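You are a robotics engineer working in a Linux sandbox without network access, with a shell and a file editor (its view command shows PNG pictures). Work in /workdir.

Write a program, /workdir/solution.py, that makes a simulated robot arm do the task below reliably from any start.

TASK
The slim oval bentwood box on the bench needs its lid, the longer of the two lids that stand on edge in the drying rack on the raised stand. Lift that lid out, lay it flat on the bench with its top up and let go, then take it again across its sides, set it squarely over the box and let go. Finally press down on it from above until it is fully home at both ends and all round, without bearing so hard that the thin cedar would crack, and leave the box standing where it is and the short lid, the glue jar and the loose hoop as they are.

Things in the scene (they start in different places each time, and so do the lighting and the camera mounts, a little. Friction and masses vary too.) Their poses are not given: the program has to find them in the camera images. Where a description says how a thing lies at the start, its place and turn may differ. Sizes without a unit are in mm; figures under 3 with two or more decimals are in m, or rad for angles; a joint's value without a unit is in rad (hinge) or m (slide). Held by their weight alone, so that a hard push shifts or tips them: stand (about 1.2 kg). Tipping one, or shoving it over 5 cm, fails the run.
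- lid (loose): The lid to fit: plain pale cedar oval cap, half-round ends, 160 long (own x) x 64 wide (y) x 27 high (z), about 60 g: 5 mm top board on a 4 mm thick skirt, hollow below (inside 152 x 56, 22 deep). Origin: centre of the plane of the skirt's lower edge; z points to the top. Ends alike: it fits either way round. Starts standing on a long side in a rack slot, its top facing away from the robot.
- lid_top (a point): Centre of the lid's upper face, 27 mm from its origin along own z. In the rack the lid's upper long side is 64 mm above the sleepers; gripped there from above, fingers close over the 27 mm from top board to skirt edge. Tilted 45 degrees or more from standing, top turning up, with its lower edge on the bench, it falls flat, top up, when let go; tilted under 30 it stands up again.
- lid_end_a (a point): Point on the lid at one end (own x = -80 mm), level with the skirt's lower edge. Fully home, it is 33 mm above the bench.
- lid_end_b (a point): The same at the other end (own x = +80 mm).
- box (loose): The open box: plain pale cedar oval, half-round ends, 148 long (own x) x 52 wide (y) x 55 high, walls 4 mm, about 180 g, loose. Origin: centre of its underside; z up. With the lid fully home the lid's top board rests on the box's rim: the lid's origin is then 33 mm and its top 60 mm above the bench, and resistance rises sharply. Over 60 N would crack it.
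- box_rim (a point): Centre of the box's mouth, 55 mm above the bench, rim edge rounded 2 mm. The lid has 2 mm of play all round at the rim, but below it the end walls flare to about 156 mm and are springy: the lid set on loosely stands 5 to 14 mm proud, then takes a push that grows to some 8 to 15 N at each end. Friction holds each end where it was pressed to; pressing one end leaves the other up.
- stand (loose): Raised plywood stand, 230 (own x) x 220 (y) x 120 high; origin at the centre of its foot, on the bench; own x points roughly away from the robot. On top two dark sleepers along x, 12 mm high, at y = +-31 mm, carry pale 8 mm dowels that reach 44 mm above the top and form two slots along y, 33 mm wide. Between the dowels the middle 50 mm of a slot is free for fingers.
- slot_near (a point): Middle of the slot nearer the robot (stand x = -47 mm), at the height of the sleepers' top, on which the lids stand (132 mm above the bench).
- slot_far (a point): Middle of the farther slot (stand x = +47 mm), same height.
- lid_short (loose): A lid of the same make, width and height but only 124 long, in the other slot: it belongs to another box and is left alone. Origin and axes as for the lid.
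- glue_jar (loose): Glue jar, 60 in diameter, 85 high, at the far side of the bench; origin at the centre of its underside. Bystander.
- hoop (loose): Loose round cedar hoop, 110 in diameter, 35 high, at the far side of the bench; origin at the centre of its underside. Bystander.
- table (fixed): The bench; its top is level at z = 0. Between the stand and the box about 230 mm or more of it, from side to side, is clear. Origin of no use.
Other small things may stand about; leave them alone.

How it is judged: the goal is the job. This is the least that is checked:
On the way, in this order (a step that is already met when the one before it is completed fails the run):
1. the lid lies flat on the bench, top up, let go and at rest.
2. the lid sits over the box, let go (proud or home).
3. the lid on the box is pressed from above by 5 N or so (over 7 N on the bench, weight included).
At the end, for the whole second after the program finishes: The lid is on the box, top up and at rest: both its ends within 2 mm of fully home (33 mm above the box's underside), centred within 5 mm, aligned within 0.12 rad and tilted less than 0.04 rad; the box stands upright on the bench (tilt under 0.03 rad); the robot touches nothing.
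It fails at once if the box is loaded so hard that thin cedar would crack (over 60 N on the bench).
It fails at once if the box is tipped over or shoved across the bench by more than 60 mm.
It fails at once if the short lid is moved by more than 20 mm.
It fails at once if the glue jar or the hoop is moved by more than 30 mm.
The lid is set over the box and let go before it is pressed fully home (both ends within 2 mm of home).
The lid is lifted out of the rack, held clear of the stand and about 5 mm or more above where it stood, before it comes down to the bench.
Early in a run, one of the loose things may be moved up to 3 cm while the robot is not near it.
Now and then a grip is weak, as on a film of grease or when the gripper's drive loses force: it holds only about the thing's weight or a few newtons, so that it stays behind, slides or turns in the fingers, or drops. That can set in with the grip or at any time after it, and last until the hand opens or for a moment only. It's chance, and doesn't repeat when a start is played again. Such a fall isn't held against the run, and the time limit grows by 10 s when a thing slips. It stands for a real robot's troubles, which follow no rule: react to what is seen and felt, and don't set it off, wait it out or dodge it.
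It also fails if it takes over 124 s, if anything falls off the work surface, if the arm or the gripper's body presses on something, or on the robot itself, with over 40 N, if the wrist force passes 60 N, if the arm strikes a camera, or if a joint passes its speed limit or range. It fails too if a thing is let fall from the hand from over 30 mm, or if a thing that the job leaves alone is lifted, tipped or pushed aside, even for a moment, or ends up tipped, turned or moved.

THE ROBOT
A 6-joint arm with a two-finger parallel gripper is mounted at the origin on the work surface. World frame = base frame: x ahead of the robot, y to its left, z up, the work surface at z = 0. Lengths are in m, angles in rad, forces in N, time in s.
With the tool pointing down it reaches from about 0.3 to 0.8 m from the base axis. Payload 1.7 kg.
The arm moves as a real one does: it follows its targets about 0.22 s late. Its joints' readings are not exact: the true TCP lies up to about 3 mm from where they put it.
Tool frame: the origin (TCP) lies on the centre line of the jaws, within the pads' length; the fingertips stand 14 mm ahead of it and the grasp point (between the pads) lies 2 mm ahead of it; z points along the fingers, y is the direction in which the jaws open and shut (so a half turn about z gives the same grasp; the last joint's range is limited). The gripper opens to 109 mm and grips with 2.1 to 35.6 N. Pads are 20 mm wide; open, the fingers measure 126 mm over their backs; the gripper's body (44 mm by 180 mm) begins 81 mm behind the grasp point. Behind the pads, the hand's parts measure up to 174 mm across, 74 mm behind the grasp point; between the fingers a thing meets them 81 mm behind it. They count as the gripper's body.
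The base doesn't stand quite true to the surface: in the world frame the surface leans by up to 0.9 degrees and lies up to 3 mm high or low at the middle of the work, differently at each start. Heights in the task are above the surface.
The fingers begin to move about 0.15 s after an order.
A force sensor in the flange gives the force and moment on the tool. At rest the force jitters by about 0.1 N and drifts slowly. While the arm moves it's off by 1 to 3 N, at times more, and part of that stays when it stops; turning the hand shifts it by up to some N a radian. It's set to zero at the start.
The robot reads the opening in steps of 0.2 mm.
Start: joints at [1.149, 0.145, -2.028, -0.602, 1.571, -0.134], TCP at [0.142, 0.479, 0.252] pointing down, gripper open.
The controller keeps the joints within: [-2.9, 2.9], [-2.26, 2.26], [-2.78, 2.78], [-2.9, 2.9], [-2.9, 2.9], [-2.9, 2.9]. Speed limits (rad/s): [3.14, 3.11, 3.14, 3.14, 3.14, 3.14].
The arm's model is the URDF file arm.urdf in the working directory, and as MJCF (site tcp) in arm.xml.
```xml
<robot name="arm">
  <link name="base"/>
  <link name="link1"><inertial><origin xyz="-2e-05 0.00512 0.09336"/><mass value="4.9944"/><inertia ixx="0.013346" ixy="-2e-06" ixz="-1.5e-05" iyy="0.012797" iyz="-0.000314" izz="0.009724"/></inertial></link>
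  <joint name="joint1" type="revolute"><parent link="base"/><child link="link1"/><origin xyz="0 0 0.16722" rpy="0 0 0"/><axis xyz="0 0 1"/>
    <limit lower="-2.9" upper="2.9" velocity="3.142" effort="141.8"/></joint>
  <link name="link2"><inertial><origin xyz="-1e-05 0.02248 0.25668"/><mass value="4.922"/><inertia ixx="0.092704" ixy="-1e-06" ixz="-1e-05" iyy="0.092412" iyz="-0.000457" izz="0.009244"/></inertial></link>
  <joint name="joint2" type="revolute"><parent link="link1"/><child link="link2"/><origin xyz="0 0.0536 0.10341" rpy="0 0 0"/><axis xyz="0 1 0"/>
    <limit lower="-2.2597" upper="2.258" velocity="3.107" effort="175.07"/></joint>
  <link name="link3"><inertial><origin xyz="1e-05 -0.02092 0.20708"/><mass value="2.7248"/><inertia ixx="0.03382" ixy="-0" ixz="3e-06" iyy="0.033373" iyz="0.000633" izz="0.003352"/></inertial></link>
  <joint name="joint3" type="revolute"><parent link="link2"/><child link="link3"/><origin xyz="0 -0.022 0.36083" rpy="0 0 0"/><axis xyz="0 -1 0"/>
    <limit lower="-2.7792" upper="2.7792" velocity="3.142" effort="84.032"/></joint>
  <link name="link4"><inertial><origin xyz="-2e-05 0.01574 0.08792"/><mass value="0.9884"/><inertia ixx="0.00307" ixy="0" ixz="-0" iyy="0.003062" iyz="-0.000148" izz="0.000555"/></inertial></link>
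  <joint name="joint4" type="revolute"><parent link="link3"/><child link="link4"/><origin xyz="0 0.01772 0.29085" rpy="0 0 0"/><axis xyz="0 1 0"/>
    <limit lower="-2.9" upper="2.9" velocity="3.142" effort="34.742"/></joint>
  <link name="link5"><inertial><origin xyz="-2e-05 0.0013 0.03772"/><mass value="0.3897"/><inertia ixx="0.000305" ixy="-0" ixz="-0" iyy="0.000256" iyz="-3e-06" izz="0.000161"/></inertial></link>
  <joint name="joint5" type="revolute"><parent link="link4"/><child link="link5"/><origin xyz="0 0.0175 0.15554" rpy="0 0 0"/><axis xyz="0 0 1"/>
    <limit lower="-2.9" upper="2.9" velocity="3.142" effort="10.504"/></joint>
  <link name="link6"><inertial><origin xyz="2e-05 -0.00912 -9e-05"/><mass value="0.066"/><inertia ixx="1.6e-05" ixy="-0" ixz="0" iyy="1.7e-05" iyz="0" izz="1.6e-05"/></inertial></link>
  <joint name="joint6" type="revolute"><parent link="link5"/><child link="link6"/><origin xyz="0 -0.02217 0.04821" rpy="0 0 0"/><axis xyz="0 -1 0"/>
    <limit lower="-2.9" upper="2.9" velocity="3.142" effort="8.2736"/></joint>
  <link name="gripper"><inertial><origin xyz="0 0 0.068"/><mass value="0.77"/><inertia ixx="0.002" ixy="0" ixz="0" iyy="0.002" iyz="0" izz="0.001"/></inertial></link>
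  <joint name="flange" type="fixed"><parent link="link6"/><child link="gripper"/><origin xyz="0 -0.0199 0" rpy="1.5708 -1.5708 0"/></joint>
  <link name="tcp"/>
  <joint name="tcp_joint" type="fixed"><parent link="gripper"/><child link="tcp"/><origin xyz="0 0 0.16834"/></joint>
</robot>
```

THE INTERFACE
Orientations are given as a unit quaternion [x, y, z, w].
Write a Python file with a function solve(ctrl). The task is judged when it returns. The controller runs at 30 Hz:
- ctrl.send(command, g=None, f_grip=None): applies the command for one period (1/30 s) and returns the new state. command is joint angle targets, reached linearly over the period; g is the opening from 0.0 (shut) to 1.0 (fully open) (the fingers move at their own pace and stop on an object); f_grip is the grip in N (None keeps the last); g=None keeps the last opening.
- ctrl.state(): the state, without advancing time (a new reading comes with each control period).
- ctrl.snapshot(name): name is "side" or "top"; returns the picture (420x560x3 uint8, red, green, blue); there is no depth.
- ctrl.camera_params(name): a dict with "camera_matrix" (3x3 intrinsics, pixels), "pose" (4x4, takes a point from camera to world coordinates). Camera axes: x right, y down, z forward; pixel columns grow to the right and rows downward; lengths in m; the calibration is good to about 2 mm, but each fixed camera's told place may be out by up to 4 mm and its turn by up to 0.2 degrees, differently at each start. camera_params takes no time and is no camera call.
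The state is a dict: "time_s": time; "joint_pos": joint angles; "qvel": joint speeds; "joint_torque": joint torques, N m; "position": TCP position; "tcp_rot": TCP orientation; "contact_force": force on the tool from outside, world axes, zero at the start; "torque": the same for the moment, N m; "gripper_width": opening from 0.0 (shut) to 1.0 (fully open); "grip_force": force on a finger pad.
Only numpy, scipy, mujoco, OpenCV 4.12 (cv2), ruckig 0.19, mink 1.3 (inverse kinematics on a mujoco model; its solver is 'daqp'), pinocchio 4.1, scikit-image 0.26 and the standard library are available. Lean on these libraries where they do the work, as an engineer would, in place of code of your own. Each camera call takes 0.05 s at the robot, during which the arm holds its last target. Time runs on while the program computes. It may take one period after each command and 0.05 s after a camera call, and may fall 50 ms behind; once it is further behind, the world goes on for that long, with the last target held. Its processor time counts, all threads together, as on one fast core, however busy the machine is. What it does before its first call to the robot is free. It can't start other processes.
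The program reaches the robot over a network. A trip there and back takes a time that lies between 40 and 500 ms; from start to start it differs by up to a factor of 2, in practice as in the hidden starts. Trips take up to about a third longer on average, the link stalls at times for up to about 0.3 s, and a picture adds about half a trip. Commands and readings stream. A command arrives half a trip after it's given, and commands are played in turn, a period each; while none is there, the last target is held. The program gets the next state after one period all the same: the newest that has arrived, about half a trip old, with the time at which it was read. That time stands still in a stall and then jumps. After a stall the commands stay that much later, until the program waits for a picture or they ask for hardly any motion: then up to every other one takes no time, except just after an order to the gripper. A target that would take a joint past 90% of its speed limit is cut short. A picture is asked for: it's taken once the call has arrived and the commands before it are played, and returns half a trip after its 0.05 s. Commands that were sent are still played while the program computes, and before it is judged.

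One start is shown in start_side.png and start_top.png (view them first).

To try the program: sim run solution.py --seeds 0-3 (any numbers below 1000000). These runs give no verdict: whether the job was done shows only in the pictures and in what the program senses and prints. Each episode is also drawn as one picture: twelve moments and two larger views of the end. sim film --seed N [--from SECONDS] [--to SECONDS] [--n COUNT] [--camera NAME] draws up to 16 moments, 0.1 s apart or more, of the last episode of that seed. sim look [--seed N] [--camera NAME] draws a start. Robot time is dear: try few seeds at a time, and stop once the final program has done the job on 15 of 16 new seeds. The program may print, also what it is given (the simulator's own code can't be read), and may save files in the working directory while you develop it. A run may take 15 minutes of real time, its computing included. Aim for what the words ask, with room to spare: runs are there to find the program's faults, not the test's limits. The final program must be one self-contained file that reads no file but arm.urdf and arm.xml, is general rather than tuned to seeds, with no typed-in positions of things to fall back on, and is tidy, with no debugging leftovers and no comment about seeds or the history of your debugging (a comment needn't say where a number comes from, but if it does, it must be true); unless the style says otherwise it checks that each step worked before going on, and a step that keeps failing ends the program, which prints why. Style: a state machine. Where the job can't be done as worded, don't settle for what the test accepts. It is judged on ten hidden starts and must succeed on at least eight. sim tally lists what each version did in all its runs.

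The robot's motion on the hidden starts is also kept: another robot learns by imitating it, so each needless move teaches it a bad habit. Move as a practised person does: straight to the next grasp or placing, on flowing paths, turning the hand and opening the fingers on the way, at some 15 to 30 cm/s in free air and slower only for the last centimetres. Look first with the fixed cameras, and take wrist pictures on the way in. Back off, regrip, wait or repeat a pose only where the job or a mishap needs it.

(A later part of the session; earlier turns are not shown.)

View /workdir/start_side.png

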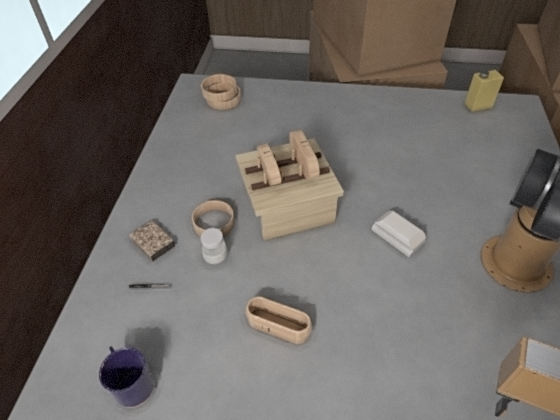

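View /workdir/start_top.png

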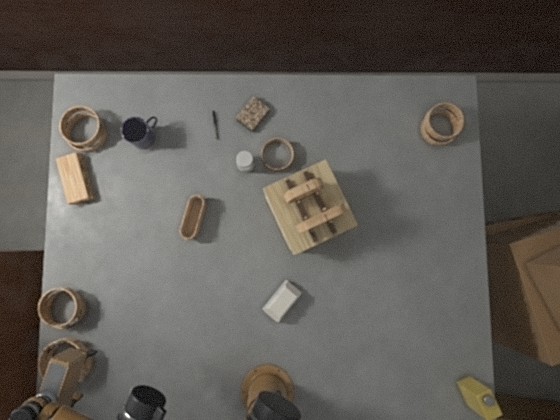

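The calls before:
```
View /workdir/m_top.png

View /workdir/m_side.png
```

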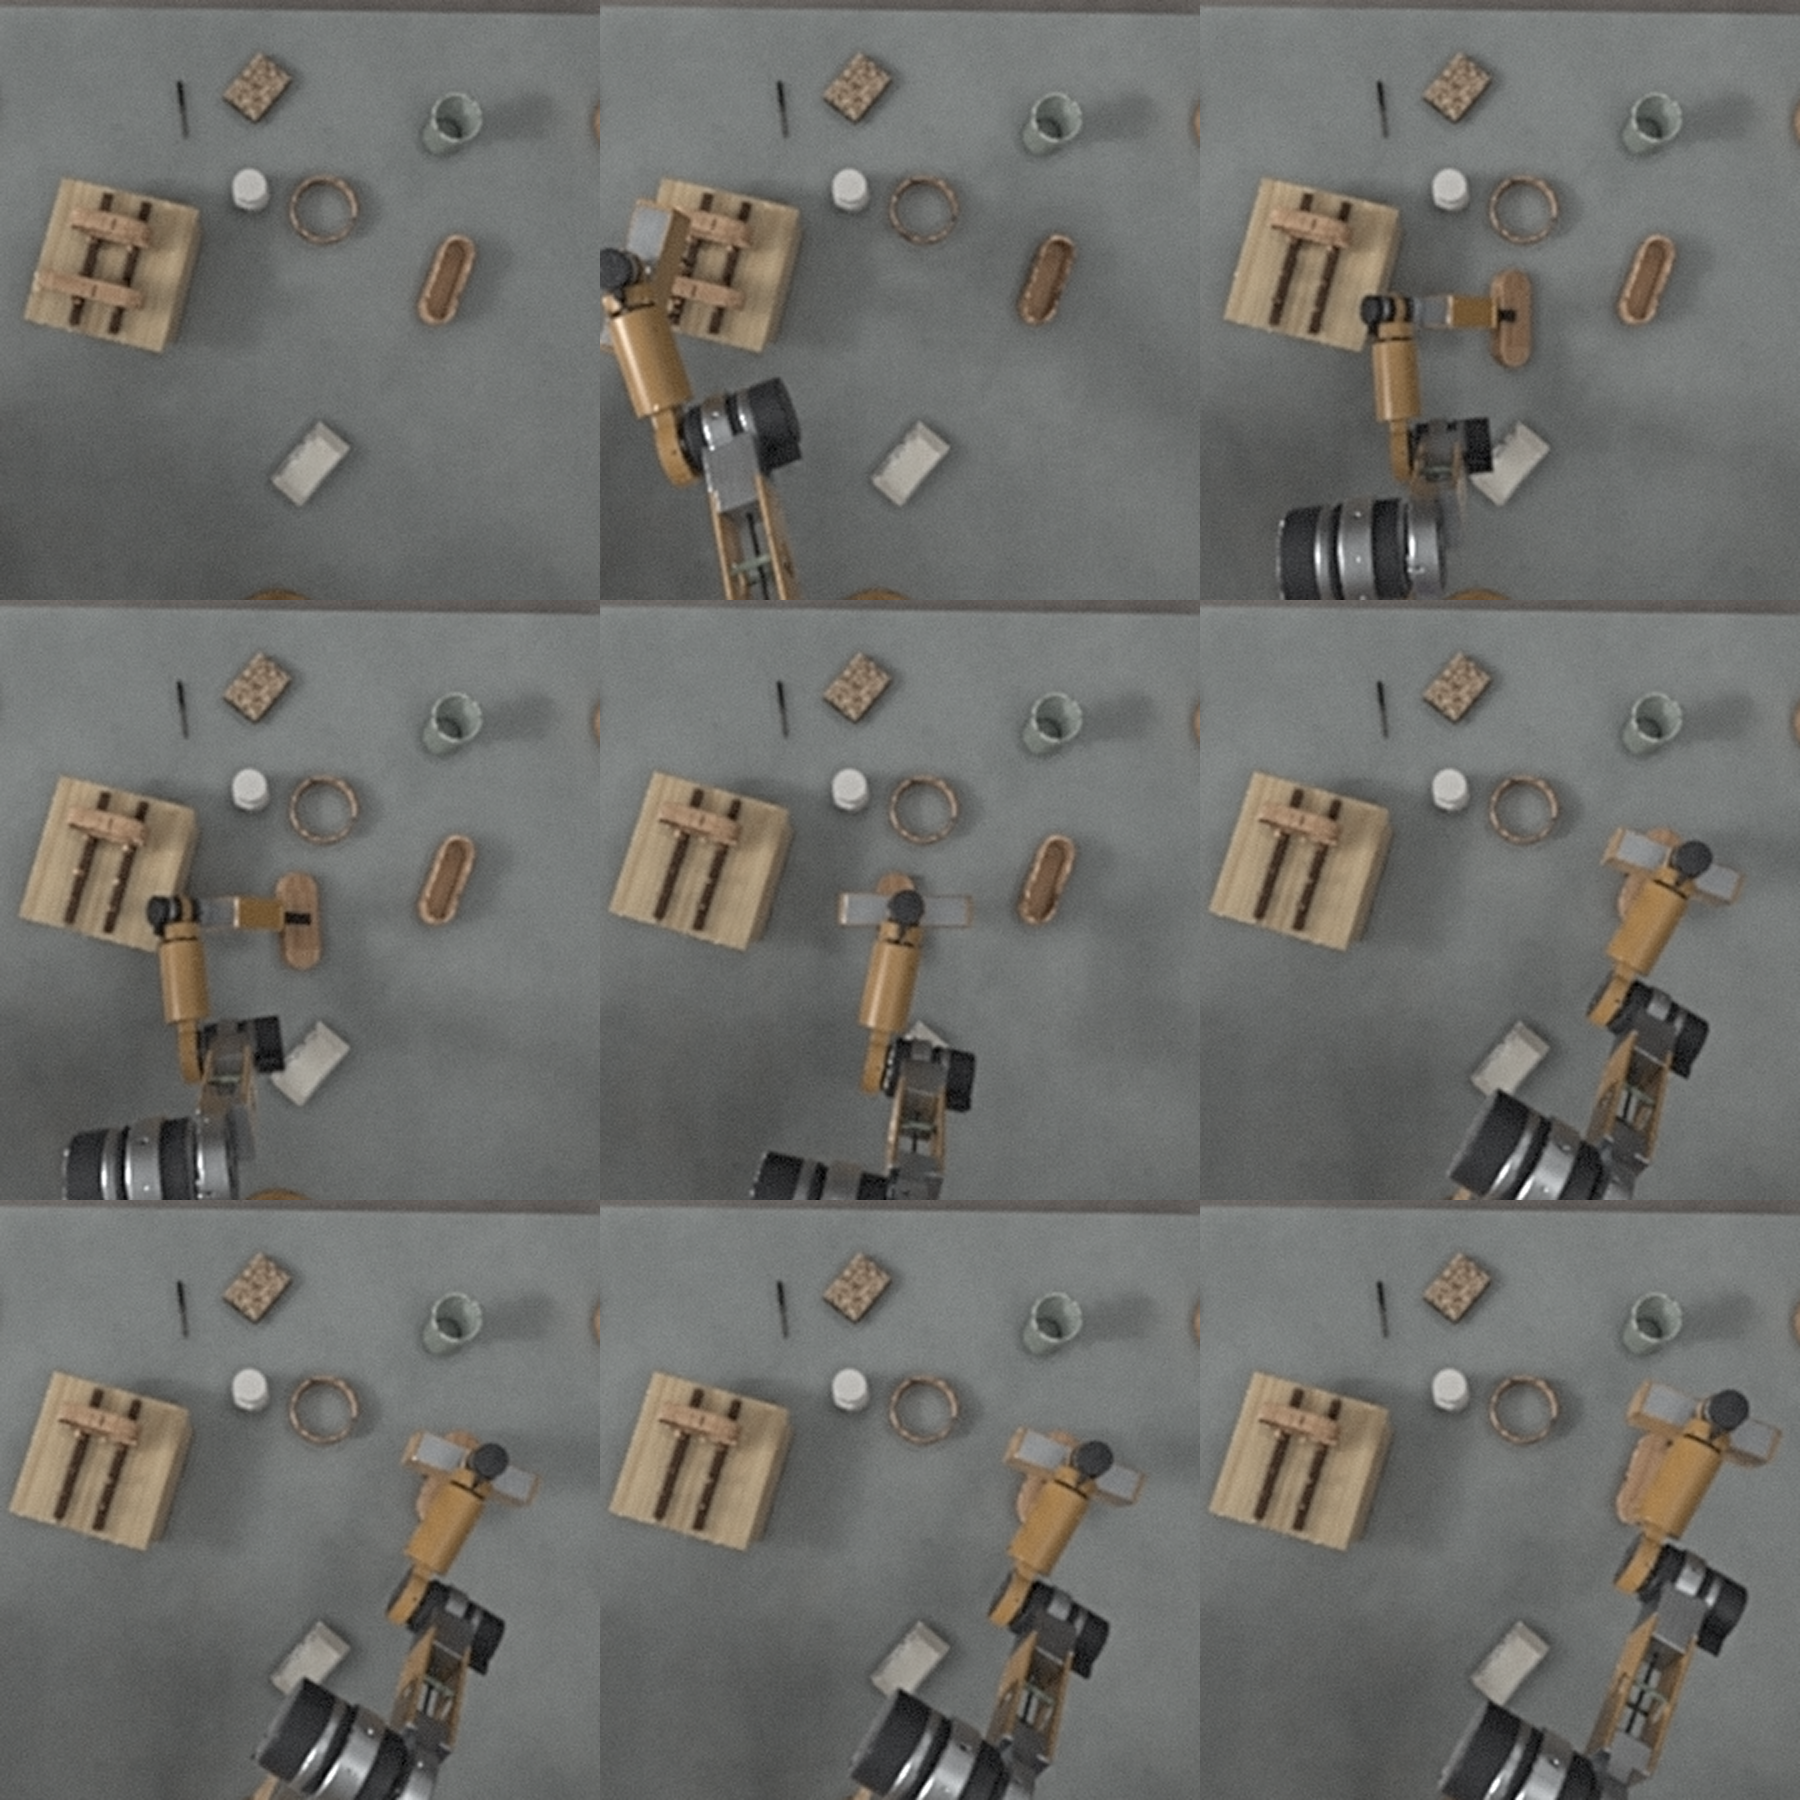

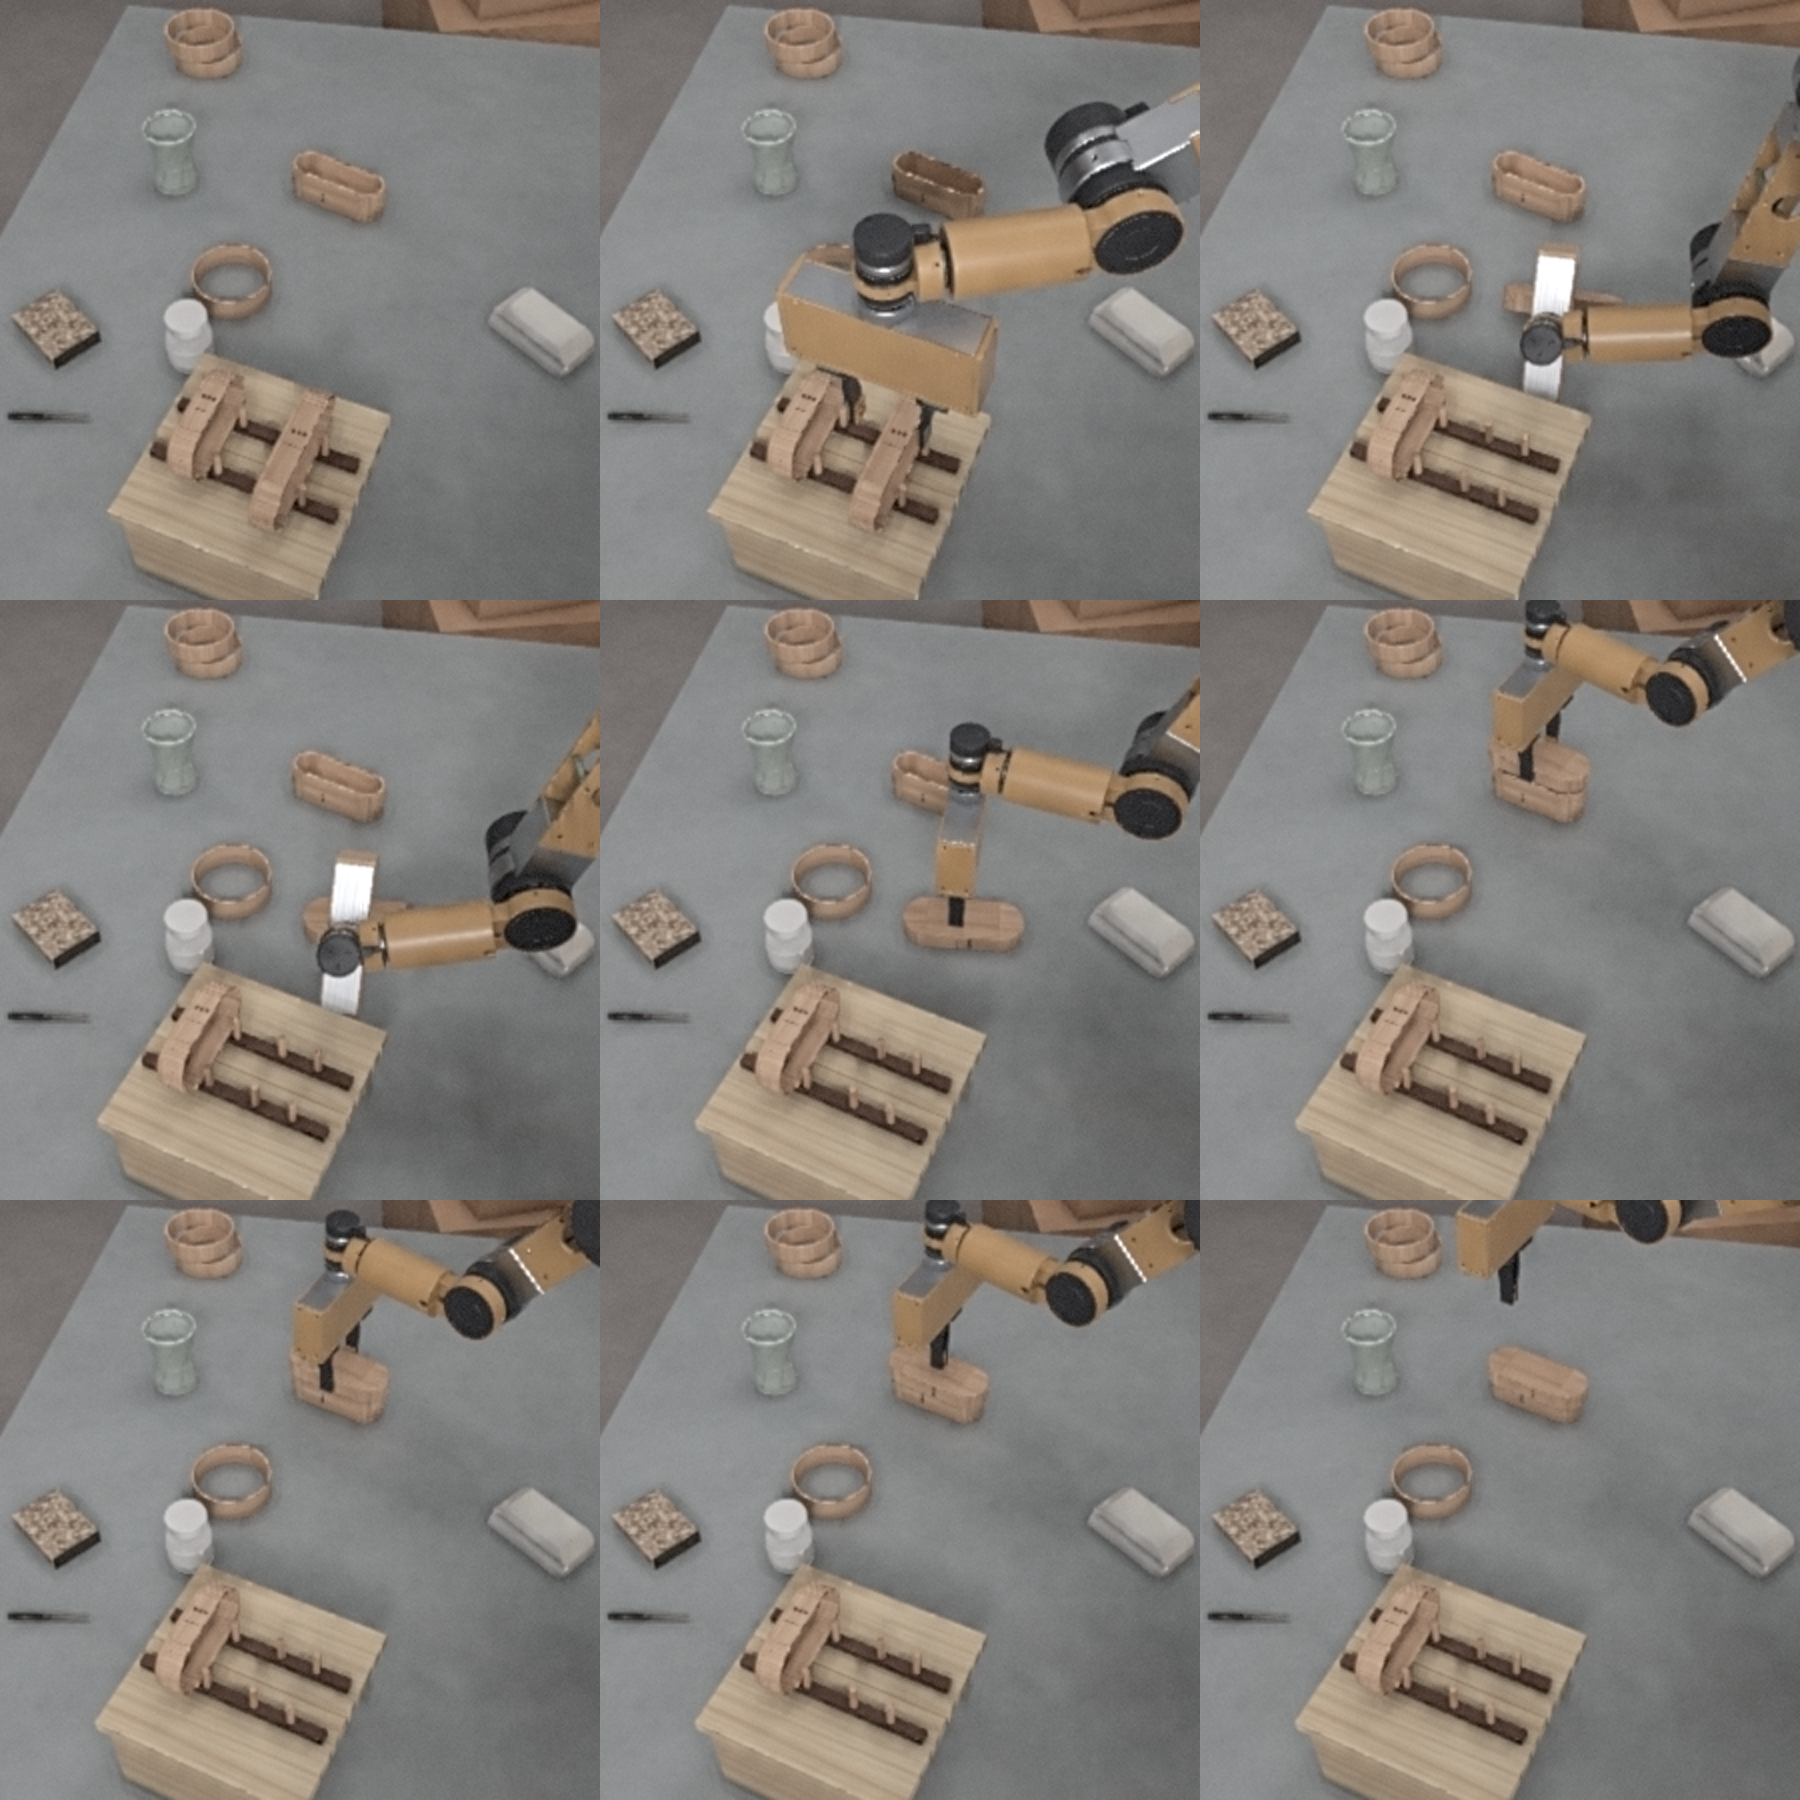

